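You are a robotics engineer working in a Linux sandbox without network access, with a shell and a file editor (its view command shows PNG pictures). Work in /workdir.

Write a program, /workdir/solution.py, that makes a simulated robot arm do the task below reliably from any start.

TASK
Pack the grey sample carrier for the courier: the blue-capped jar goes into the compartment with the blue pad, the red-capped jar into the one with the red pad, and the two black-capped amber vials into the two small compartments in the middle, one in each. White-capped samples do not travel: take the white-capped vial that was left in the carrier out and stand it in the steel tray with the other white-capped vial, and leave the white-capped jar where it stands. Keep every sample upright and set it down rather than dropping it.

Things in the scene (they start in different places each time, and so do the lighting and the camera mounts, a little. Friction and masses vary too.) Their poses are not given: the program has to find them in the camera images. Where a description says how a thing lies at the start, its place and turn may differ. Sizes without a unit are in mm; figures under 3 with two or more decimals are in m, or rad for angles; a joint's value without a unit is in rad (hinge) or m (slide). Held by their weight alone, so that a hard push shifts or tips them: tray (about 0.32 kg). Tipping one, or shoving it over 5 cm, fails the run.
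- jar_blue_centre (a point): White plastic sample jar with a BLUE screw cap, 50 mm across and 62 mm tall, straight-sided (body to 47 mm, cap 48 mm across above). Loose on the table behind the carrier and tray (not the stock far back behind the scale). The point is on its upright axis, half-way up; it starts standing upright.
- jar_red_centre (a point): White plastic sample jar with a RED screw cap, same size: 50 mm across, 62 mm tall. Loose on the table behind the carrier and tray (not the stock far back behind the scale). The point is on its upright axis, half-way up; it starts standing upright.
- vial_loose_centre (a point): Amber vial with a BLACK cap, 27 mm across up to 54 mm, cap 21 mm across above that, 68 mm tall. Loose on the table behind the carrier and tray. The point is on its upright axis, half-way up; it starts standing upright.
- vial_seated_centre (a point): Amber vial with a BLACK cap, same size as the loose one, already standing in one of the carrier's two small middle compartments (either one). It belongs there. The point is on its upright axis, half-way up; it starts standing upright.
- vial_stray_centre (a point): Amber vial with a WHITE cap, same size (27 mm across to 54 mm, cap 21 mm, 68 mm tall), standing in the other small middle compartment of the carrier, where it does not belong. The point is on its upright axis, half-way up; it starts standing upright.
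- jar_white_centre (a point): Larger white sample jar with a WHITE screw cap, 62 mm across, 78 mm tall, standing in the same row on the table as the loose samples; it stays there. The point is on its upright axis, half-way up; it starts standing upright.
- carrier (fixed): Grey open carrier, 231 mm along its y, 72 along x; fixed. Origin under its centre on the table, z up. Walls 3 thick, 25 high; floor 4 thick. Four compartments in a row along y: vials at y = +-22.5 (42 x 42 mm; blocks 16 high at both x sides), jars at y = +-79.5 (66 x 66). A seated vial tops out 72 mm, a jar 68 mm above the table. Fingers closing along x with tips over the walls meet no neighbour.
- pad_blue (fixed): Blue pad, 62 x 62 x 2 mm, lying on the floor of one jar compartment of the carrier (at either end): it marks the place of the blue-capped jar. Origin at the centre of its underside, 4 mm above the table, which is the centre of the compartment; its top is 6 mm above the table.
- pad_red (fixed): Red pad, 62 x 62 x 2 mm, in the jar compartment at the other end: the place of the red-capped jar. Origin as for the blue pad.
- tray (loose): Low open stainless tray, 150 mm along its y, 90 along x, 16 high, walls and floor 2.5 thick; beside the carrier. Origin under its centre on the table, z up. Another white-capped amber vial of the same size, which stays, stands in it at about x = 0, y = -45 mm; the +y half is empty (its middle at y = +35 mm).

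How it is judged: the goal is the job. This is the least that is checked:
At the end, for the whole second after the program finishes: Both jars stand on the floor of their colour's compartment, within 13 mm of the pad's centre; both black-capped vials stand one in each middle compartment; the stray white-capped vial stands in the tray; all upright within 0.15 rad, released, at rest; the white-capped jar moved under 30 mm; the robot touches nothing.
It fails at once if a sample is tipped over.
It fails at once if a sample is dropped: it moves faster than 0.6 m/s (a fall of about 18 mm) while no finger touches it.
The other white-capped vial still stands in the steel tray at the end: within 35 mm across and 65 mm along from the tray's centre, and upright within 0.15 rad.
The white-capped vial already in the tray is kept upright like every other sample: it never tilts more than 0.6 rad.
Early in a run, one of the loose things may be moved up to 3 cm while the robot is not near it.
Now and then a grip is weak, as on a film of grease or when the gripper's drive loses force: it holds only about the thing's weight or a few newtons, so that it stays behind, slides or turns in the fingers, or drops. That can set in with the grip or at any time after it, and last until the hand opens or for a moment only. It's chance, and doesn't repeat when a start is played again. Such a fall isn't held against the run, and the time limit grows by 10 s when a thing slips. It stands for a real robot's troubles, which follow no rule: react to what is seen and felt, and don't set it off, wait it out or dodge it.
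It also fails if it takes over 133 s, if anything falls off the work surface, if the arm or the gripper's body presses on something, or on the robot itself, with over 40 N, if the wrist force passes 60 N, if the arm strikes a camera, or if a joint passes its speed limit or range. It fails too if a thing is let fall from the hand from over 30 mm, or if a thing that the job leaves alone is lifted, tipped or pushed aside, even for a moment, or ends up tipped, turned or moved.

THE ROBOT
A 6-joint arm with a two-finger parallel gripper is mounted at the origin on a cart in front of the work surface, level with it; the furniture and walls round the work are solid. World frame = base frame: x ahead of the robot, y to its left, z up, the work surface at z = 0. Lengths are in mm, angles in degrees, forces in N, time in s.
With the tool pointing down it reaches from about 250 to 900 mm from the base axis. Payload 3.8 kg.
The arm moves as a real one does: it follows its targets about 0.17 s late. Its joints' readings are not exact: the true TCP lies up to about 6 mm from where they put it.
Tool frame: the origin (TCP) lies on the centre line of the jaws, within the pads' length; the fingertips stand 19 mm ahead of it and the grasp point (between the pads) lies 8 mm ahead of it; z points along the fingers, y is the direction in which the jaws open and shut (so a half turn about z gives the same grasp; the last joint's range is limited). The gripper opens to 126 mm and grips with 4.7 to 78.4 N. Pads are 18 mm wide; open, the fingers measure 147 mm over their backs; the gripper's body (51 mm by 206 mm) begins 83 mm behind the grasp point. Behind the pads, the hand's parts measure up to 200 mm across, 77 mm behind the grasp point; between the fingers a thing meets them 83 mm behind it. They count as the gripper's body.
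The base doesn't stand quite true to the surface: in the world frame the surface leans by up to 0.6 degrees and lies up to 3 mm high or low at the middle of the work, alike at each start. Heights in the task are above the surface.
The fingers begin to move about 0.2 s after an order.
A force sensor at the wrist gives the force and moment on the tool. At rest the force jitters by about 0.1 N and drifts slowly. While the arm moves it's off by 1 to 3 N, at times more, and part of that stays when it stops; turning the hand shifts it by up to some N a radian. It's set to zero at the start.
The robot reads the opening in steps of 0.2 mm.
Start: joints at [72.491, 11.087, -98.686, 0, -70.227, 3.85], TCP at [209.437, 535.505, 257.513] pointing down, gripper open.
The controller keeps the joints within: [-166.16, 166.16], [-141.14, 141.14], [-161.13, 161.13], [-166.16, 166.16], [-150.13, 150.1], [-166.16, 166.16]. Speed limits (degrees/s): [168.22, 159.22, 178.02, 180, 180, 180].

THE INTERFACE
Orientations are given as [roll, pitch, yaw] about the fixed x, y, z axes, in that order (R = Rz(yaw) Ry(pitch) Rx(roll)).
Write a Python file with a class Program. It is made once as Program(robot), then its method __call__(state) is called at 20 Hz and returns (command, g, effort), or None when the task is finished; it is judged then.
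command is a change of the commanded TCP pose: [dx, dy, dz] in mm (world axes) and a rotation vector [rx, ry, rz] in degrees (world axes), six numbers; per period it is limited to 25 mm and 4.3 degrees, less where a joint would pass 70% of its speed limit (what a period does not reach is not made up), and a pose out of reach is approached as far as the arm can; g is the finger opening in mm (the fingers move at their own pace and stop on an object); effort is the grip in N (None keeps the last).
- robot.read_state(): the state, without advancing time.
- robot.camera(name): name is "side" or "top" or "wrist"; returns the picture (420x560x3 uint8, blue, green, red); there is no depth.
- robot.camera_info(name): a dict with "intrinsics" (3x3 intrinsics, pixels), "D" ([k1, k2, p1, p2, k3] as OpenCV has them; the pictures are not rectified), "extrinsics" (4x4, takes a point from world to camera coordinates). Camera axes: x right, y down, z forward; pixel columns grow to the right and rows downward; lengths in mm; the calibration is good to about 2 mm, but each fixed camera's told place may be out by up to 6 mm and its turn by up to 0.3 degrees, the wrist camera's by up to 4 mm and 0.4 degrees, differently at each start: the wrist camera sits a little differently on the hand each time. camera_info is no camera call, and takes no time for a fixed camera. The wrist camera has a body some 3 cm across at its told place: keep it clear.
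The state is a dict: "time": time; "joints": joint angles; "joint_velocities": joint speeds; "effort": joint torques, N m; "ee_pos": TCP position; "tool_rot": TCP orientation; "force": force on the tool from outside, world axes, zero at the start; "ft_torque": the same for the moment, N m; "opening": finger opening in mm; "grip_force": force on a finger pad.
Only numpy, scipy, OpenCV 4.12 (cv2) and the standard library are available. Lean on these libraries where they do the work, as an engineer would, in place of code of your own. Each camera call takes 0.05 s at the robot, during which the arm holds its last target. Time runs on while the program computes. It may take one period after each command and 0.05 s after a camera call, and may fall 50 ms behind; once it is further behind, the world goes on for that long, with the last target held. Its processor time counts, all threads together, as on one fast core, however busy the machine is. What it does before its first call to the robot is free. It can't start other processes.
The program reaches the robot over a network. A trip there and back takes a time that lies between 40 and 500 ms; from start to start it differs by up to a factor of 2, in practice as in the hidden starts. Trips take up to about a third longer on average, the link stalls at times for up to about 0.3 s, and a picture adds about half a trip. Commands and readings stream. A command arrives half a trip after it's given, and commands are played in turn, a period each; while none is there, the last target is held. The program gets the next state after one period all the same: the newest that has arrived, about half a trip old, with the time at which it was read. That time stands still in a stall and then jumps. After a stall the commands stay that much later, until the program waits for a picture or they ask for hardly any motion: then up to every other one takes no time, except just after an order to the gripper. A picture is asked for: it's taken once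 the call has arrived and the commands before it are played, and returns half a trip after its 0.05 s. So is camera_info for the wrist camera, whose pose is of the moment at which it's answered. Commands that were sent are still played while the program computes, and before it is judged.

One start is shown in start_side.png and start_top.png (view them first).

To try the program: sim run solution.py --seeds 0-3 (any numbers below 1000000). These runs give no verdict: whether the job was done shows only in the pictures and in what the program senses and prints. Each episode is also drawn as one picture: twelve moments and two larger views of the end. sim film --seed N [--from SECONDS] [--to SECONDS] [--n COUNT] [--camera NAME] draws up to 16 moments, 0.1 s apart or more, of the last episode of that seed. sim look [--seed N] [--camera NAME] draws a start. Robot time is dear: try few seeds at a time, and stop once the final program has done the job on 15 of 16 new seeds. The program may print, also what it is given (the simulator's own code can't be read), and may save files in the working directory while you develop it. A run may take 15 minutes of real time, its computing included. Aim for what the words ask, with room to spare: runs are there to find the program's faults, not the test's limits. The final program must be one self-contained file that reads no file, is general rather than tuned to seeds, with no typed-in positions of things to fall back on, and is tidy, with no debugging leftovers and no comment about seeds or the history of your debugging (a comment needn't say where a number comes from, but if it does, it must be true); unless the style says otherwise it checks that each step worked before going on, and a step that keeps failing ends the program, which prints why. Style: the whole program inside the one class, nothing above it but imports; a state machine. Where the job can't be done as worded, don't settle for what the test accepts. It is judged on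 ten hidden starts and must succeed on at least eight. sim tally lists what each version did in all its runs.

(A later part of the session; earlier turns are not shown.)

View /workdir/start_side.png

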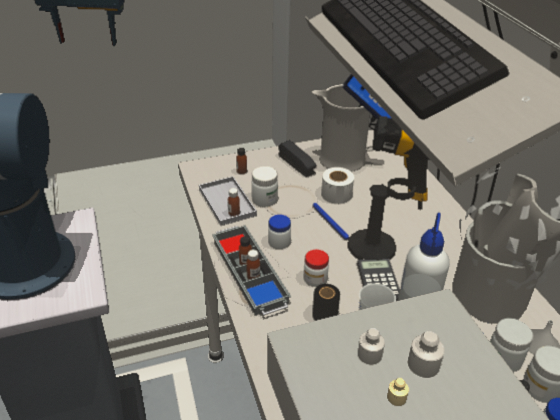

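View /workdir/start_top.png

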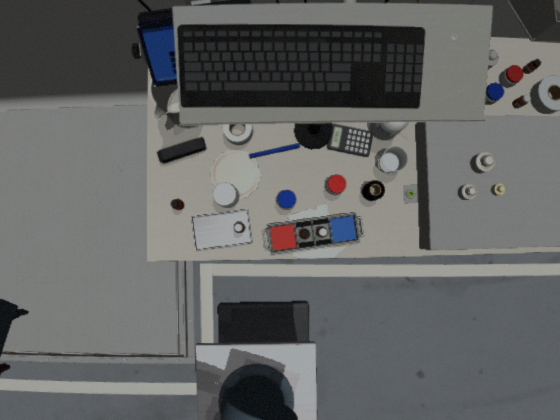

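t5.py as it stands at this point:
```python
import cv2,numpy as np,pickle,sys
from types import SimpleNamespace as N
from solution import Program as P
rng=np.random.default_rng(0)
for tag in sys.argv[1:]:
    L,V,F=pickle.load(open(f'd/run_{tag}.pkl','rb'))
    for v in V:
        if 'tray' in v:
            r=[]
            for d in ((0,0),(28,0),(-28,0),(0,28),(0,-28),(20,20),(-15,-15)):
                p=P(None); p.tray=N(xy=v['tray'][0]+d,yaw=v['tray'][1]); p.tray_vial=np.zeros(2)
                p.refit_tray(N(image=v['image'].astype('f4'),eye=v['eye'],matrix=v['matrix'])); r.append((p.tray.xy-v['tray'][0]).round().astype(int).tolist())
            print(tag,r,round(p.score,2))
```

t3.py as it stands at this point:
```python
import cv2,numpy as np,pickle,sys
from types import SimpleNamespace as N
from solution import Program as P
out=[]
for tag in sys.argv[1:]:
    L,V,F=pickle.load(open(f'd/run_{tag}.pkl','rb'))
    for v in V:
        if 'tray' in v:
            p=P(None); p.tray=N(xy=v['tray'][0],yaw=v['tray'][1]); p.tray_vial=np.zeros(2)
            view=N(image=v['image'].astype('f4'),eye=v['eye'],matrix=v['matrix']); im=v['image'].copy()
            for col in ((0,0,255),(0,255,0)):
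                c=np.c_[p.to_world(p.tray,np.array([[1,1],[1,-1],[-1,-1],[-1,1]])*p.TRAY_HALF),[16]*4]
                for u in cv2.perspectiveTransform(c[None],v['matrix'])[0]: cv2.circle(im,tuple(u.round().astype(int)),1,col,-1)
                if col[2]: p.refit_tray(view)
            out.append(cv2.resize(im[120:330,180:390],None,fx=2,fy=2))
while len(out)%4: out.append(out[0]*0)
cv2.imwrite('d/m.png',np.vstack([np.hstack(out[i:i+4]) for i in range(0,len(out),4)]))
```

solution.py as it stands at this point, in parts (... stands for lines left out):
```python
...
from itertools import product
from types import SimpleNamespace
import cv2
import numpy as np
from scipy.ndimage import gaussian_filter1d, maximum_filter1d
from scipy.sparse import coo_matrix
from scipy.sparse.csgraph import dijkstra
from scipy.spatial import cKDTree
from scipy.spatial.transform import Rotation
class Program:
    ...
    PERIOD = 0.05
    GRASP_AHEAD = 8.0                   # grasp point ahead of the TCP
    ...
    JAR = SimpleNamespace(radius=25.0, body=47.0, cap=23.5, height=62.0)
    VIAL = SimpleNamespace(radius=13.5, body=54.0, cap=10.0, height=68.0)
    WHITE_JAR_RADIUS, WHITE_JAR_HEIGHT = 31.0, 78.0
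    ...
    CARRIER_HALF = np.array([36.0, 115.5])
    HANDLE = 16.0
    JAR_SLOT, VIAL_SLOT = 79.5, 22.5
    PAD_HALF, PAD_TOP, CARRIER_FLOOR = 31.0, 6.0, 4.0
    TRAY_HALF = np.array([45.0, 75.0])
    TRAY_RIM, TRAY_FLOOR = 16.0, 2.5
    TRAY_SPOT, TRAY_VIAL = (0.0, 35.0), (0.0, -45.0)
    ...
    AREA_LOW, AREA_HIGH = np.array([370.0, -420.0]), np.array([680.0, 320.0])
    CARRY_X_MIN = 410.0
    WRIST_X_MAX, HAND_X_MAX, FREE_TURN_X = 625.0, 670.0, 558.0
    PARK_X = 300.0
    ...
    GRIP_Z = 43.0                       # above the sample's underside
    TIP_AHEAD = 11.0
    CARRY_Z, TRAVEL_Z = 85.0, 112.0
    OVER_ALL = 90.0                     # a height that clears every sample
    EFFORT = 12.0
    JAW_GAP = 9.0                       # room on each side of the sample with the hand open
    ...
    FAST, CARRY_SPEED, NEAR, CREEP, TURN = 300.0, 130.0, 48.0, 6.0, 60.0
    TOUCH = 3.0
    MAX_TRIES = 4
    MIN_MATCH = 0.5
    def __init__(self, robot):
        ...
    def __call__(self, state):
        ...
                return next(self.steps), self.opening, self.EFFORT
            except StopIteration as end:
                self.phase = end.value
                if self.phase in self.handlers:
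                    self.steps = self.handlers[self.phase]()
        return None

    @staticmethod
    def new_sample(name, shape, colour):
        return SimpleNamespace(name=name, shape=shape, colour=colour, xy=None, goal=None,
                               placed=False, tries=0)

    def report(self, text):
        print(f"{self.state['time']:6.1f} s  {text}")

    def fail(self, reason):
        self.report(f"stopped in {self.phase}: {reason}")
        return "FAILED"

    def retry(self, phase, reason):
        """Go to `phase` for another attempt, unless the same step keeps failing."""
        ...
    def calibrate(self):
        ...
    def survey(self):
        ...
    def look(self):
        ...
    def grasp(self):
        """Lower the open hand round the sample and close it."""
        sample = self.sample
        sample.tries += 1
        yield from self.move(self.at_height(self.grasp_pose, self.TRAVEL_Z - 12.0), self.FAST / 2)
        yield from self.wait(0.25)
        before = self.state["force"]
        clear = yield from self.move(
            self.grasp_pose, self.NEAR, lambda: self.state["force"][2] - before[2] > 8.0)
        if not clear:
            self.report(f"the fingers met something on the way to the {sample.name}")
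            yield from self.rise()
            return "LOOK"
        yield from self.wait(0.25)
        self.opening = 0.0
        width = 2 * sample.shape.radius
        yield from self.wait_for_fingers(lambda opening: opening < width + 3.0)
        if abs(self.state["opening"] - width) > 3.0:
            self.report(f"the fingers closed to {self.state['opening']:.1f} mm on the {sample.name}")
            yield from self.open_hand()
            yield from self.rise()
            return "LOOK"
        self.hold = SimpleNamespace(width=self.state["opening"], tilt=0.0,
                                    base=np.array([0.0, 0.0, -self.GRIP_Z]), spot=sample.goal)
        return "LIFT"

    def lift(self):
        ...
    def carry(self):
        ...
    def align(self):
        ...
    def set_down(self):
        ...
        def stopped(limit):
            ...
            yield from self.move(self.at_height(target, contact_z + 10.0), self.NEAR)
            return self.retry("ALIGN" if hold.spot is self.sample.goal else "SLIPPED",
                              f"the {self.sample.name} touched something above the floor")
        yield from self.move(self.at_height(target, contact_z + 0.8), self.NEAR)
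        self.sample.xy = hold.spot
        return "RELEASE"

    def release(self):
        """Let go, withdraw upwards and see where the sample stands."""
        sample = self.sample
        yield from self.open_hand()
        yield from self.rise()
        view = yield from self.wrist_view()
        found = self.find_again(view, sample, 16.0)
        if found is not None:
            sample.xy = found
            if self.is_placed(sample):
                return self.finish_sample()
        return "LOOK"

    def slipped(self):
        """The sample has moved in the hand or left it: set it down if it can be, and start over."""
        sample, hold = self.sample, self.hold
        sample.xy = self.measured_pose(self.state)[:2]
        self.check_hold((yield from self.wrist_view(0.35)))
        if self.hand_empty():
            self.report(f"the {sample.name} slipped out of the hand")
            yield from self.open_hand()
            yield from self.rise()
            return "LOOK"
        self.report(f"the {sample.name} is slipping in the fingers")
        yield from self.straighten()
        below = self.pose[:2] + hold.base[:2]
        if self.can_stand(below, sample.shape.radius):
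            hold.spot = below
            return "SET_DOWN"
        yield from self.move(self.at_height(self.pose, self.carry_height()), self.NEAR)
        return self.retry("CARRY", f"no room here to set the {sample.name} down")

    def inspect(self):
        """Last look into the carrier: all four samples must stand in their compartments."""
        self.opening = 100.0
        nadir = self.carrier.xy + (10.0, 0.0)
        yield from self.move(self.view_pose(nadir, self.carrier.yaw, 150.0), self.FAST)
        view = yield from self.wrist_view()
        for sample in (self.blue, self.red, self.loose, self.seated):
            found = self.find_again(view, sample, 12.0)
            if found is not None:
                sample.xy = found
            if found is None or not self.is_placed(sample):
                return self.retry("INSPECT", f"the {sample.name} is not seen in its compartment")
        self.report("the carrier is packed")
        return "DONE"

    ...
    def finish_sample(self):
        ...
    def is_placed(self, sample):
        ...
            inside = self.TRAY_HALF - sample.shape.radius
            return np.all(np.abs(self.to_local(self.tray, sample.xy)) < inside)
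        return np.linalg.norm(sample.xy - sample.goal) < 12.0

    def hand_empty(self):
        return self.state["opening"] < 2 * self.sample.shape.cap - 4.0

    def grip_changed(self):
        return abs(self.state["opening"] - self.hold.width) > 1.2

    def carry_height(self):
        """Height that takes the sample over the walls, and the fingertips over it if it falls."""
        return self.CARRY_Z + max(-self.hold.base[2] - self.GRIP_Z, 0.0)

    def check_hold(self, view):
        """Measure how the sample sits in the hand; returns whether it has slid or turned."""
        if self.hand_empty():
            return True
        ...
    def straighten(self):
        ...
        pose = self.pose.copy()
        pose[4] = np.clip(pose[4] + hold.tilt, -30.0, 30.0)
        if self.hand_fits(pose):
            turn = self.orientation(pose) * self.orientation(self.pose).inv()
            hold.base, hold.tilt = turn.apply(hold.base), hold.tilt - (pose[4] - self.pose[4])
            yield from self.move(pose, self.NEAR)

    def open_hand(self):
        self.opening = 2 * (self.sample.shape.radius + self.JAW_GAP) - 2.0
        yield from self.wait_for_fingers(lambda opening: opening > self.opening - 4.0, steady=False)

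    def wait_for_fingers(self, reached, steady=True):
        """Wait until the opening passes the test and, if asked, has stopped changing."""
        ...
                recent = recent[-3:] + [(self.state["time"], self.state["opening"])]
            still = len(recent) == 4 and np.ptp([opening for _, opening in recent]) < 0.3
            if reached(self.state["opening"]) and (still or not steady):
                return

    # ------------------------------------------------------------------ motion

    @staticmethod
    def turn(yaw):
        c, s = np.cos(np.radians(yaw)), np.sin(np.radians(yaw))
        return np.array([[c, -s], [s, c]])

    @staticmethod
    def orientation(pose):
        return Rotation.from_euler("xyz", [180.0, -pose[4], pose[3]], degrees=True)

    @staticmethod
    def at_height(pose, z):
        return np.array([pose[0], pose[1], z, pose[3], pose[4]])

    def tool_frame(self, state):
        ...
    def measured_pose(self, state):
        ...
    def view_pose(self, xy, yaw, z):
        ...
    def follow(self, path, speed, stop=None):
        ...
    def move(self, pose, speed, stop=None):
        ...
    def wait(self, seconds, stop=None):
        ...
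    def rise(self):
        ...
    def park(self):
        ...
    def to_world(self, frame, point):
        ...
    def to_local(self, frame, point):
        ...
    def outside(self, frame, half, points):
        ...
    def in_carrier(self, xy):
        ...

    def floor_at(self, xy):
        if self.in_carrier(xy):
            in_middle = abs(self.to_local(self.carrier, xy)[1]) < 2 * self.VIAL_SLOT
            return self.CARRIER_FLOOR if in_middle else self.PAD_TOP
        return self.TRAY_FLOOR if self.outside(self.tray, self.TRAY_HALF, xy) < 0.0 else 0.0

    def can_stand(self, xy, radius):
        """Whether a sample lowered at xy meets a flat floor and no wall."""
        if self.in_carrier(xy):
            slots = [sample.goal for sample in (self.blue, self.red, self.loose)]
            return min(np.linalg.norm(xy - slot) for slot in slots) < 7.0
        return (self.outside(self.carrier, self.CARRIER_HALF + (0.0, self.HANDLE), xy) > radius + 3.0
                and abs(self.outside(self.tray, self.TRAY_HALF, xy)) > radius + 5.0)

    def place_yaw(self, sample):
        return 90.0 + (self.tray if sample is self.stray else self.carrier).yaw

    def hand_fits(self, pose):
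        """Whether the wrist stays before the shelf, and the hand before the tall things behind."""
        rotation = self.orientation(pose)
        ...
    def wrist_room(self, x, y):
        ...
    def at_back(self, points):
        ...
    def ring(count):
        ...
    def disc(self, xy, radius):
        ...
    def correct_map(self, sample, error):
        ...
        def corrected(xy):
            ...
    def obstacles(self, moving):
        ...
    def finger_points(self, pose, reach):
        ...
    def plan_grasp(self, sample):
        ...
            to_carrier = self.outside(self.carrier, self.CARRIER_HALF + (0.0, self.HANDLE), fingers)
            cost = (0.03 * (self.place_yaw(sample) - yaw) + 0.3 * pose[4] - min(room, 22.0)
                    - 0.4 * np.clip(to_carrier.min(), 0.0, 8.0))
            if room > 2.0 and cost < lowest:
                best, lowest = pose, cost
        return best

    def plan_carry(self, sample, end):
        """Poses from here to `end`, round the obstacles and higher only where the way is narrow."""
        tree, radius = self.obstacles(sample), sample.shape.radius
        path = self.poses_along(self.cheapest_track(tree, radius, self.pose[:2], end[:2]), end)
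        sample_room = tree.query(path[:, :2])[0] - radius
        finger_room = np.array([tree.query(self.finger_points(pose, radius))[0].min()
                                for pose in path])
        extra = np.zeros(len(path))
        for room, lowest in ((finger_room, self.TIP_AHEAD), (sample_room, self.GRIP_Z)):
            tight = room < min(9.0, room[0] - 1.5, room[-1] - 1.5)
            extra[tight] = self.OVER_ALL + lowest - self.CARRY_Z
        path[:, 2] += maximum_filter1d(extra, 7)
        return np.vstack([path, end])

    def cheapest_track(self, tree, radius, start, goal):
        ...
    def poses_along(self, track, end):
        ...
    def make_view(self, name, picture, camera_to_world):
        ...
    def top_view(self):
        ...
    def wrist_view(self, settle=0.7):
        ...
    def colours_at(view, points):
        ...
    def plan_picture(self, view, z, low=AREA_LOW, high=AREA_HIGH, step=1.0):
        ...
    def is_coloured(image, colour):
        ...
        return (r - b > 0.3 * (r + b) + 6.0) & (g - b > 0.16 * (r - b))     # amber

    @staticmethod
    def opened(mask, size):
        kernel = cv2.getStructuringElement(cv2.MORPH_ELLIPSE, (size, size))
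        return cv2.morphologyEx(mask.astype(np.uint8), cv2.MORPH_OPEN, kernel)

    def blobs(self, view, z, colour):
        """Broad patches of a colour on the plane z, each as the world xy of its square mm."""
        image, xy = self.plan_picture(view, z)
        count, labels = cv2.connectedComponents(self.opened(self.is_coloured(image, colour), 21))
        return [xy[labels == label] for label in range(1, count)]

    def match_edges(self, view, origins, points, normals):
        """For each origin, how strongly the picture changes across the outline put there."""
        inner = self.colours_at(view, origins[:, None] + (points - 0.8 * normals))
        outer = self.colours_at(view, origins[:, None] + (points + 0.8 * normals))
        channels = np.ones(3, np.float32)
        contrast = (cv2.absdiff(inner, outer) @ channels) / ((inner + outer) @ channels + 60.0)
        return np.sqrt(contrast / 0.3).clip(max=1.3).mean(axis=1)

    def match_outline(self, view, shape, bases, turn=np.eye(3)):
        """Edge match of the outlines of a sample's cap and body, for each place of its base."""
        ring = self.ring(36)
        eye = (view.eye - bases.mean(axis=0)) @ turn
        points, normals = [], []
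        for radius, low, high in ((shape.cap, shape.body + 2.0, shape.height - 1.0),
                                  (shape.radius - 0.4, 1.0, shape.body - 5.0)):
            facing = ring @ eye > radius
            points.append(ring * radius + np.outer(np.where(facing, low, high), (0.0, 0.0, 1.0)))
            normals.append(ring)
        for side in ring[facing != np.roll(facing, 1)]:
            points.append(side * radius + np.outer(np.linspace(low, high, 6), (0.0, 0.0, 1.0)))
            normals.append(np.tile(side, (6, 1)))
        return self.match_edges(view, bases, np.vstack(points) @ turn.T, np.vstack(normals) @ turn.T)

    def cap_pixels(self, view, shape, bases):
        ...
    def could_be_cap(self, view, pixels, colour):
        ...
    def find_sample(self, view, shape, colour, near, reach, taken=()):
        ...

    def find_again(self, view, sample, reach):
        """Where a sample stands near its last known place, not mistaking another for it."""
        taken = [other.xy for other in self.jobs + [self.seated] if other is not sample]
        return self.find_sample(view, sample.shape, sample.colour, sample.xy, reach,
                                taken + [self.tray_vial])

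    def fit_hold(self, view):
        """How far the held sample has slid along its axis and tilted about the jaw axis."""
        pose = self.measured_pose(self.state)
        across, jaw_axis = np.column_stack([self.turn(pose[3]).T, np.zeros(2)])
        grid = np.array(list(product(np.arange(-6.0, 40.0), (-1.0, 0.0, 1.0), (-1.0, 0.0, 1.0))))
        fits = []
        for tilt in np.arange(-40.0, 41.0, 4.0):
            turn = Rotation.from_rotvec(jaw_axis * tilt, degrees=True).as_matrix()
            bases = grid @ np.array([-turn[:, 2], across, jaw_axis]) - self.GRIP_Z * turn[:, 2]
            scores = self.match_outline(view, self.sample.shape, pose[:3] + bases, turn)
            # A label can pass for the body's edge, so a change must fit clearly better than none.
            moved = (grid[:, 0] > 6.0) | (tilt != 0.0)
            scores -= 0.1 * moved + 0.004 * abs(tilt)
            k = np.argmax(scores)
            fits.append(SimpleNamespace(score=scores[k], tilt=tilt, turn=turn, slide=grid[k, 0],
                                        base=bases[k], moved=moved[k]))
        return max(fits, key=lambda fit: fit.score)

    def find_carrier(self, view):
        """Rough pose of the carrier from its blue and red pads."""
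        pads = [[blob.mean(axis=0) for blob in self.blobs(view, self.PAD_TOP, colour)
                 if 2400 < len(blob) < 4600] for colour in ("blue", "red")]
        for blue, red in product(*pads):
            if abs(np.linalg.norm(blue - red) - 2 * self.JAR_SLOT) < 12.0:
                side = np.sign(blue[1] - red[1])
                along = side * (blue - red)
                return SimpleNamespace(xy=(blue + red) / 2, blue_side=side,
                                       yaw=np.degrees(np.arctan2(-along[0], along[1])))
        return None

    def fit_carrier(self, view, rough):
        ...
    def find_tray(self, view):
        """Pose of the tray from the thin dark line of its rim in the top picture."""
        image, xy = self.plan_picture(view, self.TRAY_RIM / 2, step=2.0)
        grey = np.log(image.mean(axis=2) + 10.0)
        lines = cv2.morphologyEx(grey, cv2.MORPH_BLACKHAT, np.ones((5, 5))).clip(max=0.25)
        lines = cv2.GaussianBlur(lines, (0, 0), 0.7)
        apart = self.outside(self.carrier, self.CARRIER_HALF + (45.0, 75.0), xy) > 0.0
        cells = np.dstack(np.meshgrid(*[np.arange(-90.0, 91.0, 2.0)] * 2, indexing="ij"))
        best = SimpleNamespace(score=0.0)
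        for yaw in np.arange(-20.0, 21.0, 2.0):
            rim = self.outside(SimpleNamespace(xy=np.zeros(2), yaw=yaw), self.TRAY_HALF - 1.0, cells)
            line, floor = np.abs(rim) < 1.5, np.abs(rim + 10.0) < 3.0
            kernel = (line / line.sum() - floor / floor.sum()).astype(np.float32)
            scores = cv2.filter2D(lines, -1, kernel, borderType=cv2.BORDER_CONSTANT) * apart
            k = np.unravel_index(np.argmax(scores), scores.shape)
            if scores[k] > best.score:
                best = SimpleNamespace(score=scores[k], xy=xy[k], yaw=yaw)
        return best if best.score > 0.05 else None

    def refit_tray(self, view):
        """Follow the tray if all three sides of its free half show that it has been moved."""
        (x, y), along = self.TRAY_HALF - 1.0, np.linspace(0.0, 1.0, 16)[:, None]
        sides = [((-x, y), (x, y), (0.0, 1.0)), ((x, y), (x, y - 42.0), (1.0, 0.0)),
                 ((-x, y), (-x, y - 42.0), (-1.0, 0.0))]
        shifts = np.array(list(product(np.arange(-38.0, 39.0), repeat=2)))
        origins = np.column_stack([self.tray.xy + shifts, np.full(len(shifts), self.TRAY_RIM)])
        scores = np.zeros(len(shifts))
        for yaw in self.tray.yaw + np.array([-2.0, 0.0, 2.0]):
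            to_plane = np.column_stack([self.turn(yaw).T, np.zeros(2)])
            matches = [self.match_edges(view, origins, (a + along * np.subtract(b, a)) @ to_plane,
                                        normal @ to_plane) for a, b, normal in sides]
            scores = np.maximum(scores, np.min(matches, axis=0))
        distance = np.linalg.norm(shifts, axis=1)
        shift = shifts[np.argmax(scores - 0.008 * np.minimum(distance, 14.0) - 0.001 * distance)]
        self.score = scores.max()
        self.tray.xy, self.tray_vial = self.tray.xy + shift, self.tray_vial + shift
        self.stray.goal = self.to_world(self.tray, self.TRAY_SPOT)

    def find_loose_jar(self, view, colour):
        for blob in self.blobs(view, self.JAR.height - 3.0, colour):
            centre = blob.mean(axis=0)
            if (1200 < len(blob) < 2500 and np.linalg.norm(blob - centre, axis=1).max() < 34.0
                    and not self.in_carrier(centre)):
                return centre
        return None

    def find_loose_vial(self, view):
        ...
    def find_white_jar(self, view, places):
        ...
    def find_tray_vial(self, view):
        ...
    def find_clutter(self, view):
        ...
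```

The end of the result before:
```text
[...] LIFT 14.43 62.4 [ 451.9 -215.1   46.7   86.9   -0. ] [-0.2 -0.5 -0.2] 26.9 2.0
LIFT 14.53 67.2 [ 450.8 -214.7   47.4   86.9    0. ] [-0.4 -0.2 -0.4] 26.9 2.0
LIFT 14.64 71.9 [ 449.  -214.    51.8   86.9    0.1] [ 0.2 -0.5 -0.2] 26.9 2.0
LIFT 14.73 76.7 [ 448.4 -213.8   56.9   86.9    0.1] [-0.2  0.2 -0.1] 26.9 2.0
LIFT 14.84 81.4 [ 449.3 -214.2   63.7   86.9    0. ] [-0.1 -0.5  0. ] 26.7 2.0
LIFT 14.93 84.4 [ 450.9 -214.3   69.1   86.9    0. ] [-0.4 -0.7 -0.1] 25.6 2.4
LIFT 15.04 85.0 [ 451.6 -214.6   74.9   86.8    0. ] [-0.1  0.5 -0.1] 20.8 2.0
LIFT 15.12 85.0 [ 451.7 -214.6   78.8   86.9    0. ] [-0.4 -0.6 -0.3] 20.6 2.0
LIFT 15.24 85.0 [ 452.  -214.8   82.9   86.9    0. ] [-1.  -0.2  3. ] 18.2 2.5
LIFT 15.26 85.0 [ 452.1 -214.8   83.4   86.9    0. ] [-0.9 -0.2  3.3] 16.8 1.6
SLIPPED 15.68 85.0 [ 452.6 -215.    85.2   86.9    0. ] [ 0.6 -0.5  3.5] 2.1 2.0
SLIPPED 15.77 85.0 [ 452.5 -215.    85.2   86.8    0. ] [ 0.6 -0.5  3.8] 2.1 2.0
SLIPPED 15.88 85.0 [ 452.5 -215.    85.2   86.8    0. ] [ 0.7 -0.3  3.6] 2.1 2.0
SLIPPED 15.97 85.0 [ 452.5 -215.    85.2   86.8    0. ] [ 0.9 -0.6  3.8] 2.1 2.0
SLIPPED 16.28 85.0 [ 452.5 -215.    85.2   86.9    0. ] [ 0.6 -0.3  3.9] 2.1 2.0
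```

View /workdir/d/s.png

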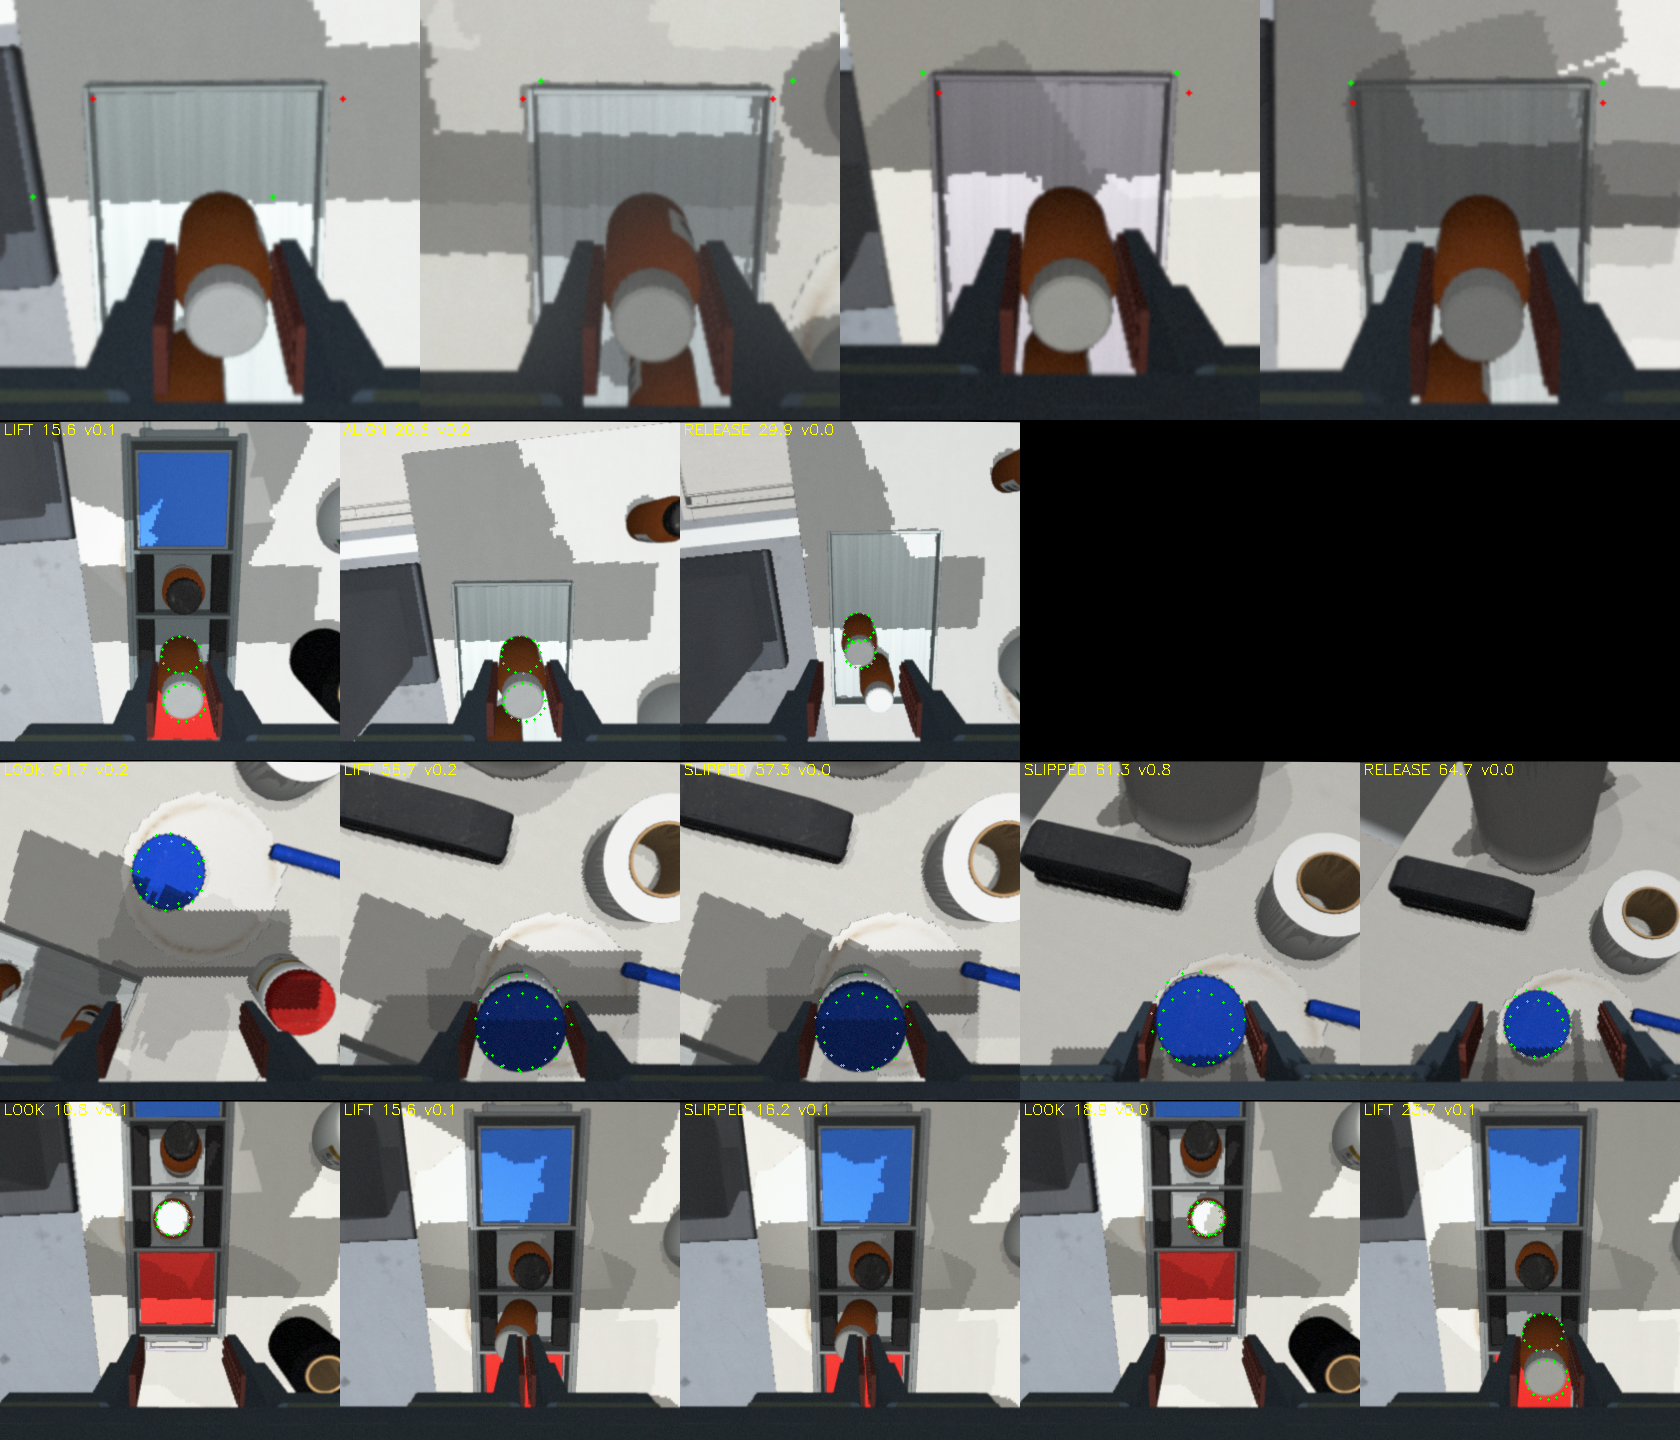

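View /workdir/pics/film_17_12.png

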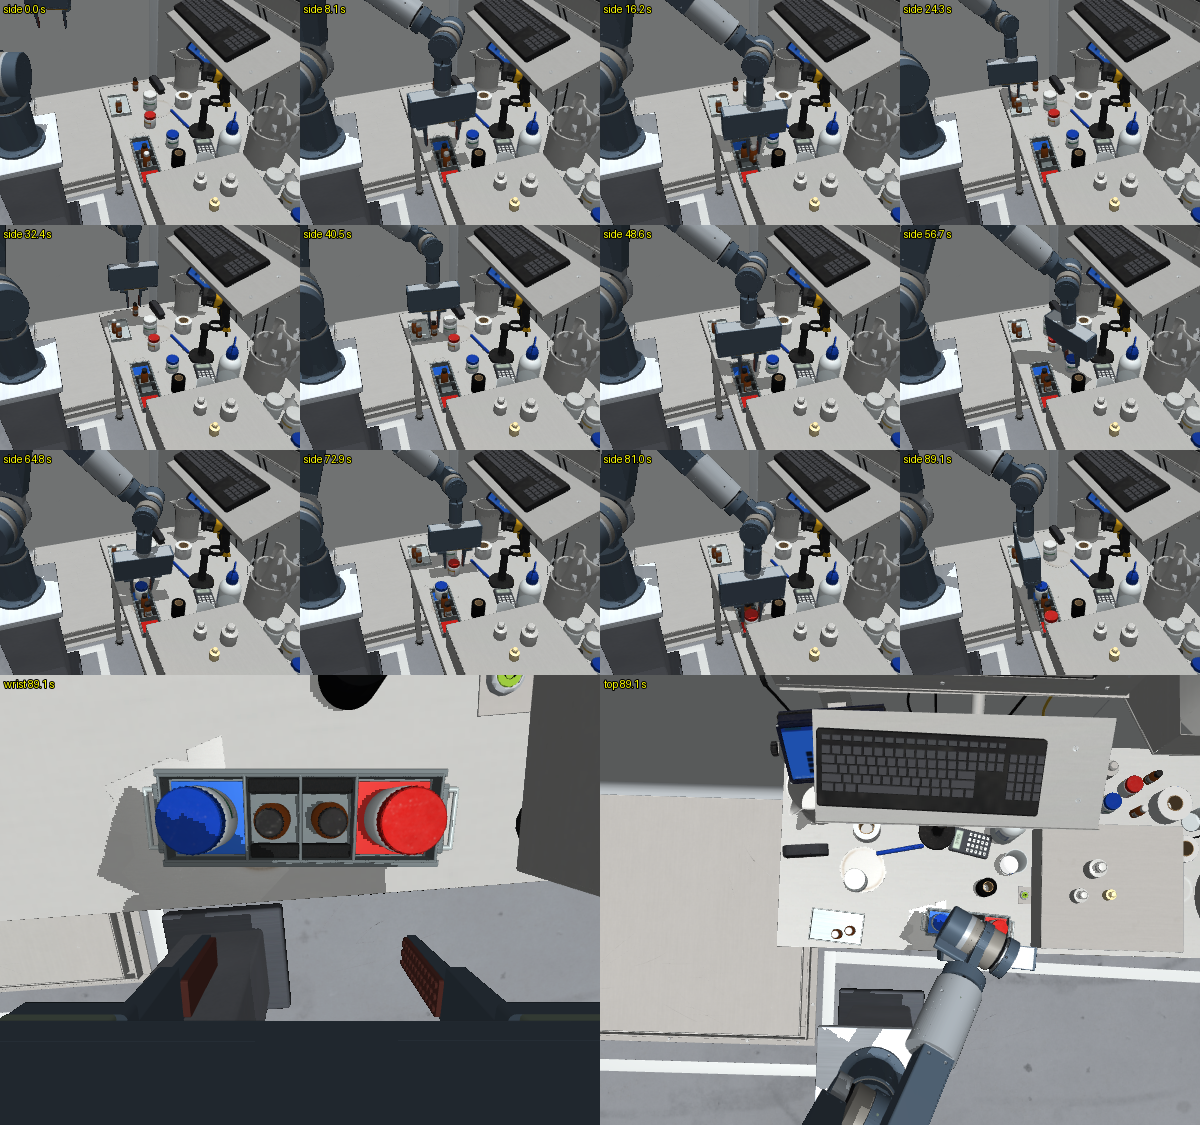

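```bash
cd /workdir; python3 - <<'E'
s=open('solution.py').read()
def R(a,b):
    global s
    assert s.count(a)==1,a
    s=s.replace(a,b)
def B(a,b,new):
    global s
    i=s.index(a); j=s.index(b,i); s=s[:i]+new+s[j:]
B("    def refit_tray(","    def find_loose_jar(",'''    def refit_tray(self, view):
        """Follow the tray if the rim of its free half shows that it has been moved."""
        across, along = np.meshgrid(np.arange(-90.0, 91.0), np.arange(-15.0, 121.0), indexing="ij")
        local = np.dstack([across, along])
        plane = np.dstack([self.to_world(self.tray, local), np.full_like(across, self.TRAY_RIM)])
        lines = self.dark_lines(self.colours_at(view, plane), 9)
        # Each pixel is tried as the middle of the tray's end wall; all three sides must show.
        end, side = cv2.blur(lines, (3, 80)), cv2.blur(lines, (40, 3))
        half, length = (self.TRAY_HALF - 2.5).astype(int)
        sides = [np.roll(side, (sign * half, 22), axis=(0, 1)) for sign in (-1, 1)]
        shifts = local - (0.0, length)
        distance = np.linalg.norm(shifts, axis=2)
        scores = np.minimum(end, np.minimum(*sides)) * (distance < 42.0) / (1.0 + distance / 80.0)
        self.score = scores.max()
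        if scores.max() > 0.04:
            shift = self.turn(self.tray.yaw) @ shifts[np.unravel_index(np.argmax(scores), end.shape)]
            self.tray.xy, self.tray_vial = self.tray.xy + shift, self.tray_vial + shift
            self.stray.goal = self.to_world(self.tray, self.TRAY_SPOT)

''')
R('''        grey = np.log(image.mean(axis=2) + 10.0)
        lines = cv2.morphologyEx(grey, cv2.MORPH_BLACKHAT, np.ones((5, 5))).clip(max=0.25)
        lines = cv2.GaussianBlur(lines, (0, 0), 0.7)
''','''        lines = self.dark_lines(image, 5)
''')
R('''    def blobs(self''','''    @staticmethod
    def dark_lines(image, width):
        """Strength of dark lines narrower than `width` pixels; edges of shadows give none."""
        grey = np.log(image.mean(axis=2) + 10.0)
        lines = cv2.morphologyEx(grey, cv2.MORPH_BLACKHAT, np.ones((width, width))).clip(max=0.25)
        return cv2.GaussianBlur(lines, (0, 0), 0.7)

    def blobs(self''')
B("    def fit_hold(","    def find_carrier(",'''    def measure_slide(self, view):
        """How far the held sample has slid down between the fingers; 0 if it has not."""
        pose = self.measured_pose(self.state)
        grid = np.array(list(product((-1.0, 0.0, 1.0), (-1.0, 0.0, 1.0), np.arange(-6.0, 41.0))))
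        slides = grid[:, 2]
        bases = np.column_stack([pose[:2] + grid[:, :2], pose[2] - self.GRIP_Z - slides])
        scores = self.match_outline(view, self.sample.shape, bases) - 0.05 * (slides > 7.0)
        slide = slides[np.argmax(scores)]
        self.score = (slide, scores.max())
        return slide if slide > 7.0 else 0.0

''')
R("def match_outline(self, view, shape, bases, turn=np.eye(3)):","def match_outline(self, view, shape, bases):")
R("eye = (view.eye - bases.mean(axis=0)) @ turn","eye = view.eye - bases.mean(axis=0)")
R('''        return self.match_edges(view, bases, np.vstack(points) @ turn.T, np.vstack(normals) @ turn.T)
''','''        points, across = np.vstack(points), 0.8 * np.vstack(normals)
        inner = self.colours_at(view, bases[:, None] + (points - across))
        outer = self.colours_at(view, bases[:, None] + (points + across))
        channels = np.ones(3, np.float32)
        contrast = (cv2.absdiff(inner, outer) @ channels) / ((inner + outer) @ channels + 60.0)
        return np.sqrt(contrast / 0.3).clip(max=1.3).mean(axis=1)
''')
B("    def match_edges(","    def match_outline(","")
B("        self.hold = SimpleNamespace(width","    def release(",'''        self.hold = SimpleNamespace(width=self.state["opening"], force=self.EFFORT, slide=0.0,
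                                    origin=sample.xy, spot=None)
        return "LIFT"

    def lift(self):
        """Raise the sample just over the carrier's walls and see that it came along."""
        raised = yield from self.move(self.at_height(self.pose, self.CARRY_Z), self.NEAR,
                                      self.grip_changed)
        if not raised:
            return "SLIPPED"
        view = yield from self.wrist_view(0.35)
        return "SLIPPED" if self.grip_changed() or self.measure_slide(view) else "CARRY"

    def carry(self):
        """Take the sample over its place, low and round the other things."""
        sample = self.sample
        end = np.array([*sample.goal, self.CARRY_Z + self.hold.slide, self.place_yaw(sample),
                        self.pose[4]])
        yield from self.move(self.at_height(self.pose, end[2]), self.NEAR)
        path = self.plan_carry(sample, end)
        arrived = yield from self.follow(path, self.CARRY_SPEED, self.grip_changed)
        return "ALIGN" if arrived else "SLIPPED"

    def align(self):
        """Over the place, see how low the sample hangs and whether the tray is still there."""
        view = yield from self.wrist_view(0.35)
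        if self.hand_empty():
            return "SLIPPED"
        self.hold.slide = self.measure_slide(view)
        if self.hold.slide:
            self.report(f"the {self.sample.name} has slid {self.hold.slide:.0f} mm in the fingers")
        if self.sample is self.stray:
            self.refit_tray(view)
        self.hold.spot = self.sample.goal
        return "SET_DOWN"

    def set_down(self):
        """Lower the sample onto the chosen spot until the wrist feels it stand."""
        sample, spot = self.sample, self.hold.spot
        floor = self.floor_at(spot)
        standing = floor + self.GRIP_Z + self.hold.slide
        above = np.array([*spot, *self.pose[2:]])
        yield from self.move(above, self.NEAR)
        before = self.state["force"][2]

        def stopped(limit):
            return lambda: self.hand_empty() or self.state["force"][2] - before > limit

        # Slow at first: up here the fingers would shut above a sample that has just fallen out.
        tips_at_cap = floor + sample.shape.height + self.TIP_AHEAD - 2.0
        free = True
        for z, speed, limit in ((max(tips_at_cap, standing + 9.0), 1.5 * self.CREEP, 6.0),
                                (standing + 9.0, self.NEAR, 6.0),
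                                (standing - 7.0, self.CREEP, self.TOUCH)):
            if free and z < self.pose[2]:
                free = yield from self.move(self.at_height(above, z), speed, stopped(limit))
        if free:
            yield from self.wait(0.5, stopped(self.TOUCH))
        if self.hand_empty():
            return "SLIPPED"
        contact_z = self.measured_pose(self.state)[2]
        if contact_z > standing + 11.0:
            yield from self.move(self.at_height(above, contact_z + 8.0), self.NEAR)
            yield from self.wait(0.4)
            return self.retry("ALIGN" if spot is sample.goal else "SLIPPED",
                              f"the {sample.name} touched something above the floor")
        yield from self.move(self.at_height(above, contact_z + 0.8), self.NEAR)
        sample.xy = spot
        return "RELEASE"

''')
B("    def slipped(","    def inspect(",'''    def slipped(self):
        """The grip is weak or lost: set the sample down if it is still held, and grasp it anew."""
        sample, hold = self.sample, self.hold
        sample.xy = (self.measured_pose(self.state)[:2] + self.pose[:2]) / 2
        view = yield from self.wrist_view(0.3)
        if self.hand_empty():
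            self.report(f"the {sample.name} slipped out of the hand")
            if self.state["opening"] > 5.0:
                yield from self.open_hand()
            yield from self.rise()
            return "LOOK"
        hold.slide = self.measure_slide(view)
        hold.width, hold.force = self.state["opening"], self.state["grip_force"]
        self.report(f"weak grip on the {sample.name}: {hold.force:.1f} N, slid {hold.slide:.0f} mm")
        here = self.pose[:2].copy()
        if np.linalg.norm(here - hold.origin) < 1.0 or self.can_stand(here, sample):
            hold.spot = here
            return "SET_DOWN"
        return self.retry("CARRY", f"no room here to set the {sample.name} down")

''')
B("    def grip_changed(","    def open_hand(",'''    def grip_changed(self):
        """Whether the pads' force has sagged or the fingers have closed further."""
        return (self.state["grip_force"] < 0.8 * self.hold.force
                or abs(self.state["opening"] - self.hold.width) > 1.2)

''')
B("    def can_stand(","    def place_yaw(",'''    def can_stand(self, xy, sample):
        """Whether the sample, lowered at xy, meets a flat floor and leaves room to grasp it again."""
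        radius = sample.shape.radius
        if self.in_carrier(xy):
            return np.linalg.norm(xy - sample.goal) < 4.0
        fingers = self.finger_points(self.pose, radius + self.JAW_GAP)
        return (self.outside(self.carrier, self.CARRIER_HALF + (0.0, self.HANDLE), xy) > radius + 3.0
                and abs(self.outside(self.tray, self.TRAY_HALF, xy)) > radius + 8.0
                and self.obstacles(sample).query(np.vstack([fingers, self.disc(xy, radius)]))[0].min() > 5.0)

''')
open('solution.py','w').write(s)
w=open('wrap.txt').read()
i=w.index("    def fit_hold"); j=w.index("    def plan_carry")
w=w[:i]+'''    def measure_slide(s,view):
        r=super().measure_slide(view)
        s.F.append((len(s.V)-1,s.sample.shape,s.pose[:3]-(0,0,43+s.score[0]),np.eye(3),0))
        s.out(f'hold {s.score[0]:.0f} {s.score[1]:.2f}'); return r
'''+w[j:]
w=w.replace("s.pose[2]+s.hold.base[2]-","s.pose[2]-43-s.hold.slide-").replace("{s.tray.xy-a}","{(s.tray.xy-a).round()}")
open('wrap.txt','w').write(w)
E
T="80d6 9cca c6d7 73e6 4c76 6837 890f 5ef6 2b4c 594e d262 d3ea"; python3 t5.py $T; python3 t3.py $T
python3 - $T <<'E'
import pickle,numpy as np,sys
for t in sys.argv[1:]:
    L,V,F=pickle.load(open(f'd/run_{t}.pkl','rb'))
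    r=[(st['grip_force'],st['opening'],st['time']) for ph,st,q,tz in L if ph in('LIFT','CARRY','ALIGN')]
    r=np.array(r); lo=r[r[:,0]<11.5]
    print(t,r[:,0].min().round(1),r[:,0].max().round(1),len(lo),lo[:1].round(1))
E
```

View /workdir/d/m.png

```text
80d6 [[0, 8], [1, 8], [0, 8], [0, 8], [1, 8], [2, 8], [0, 7]] 0.08
9cca [[1, 0], [1, 0], [1, 0], [1, 2], [1, 0], [1, 2], [1, -1]] 0.15
c6d7 [[1, 9], [1, 9], [0, 9], [1, 9], [-5, -39], [0, 9], [-5, -39]] 0.06
73e6 [[3, -1], [3, -1], [3, -1], [3, -1], [3, -1], [3, -1], [3, -1]] 0.16
4c76 [[-3, 10], [-3, 10], [-3, 10], [-3, 10], [-3, 11], [-3, 10], [-3, 10]] 0.14
6837 [[1, 0], [1, -1], [1, -1], [1, 1], [1, -1], [1, 1], [2, -1]] 0.17
890f [[-3, 9], [-2, 11], [-3, 10], [-2, 11], [-3, 9], [-2, 9], [-3, 9]] 0.08
5ef6 [[1, 0], [2, 0], [1, 0], [1, 0], [1, 0], [2, 0], [1, 0]] 0.13
2b4c [[0, 7], [0, 7], [0, 7], [0, 8], [0, 7], [0, 8], [1, 7]] 0.13
594e [[-1, -2], [-1, -2], [-2, -2], [-2, -2], [-2, -2], [-1, -1], [-2, -2]] 0.13
d262 [[-2, -1], [-2, 0], [-2, -3], [-2, 0], [-2, -3], [-2, -1], [-3, -2]] 0.19
d3ea [[-3, 8], [-3, 9], [-3, 8], [-3, 9], [-3, 9], [-3, 9], [-3, 9]] 0.13
80d6 12.0 12.0 0 []
9cca 12.0 12.0 0 []
c6d7 0.0 12.0 28 [[ 9.5 49.8 54.8]]
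73e6 12.0 12.0 0 []
4c76 1.6 12.0 25 [[ 5.  26.9 14.1]]
6837 12.0 12.0 0 []
890f 10.5 12.0 1 [[10.5 49.6 56.3]]
5ef6 12.0 12.0 0 []
2b4c 12.0 12.0 0 []
594e 12.0 12.0 0 []
d262 12.0 12.0 0 []
d3ea 10.4 12.0 74 [[11.2 26.7 16.7]]
```

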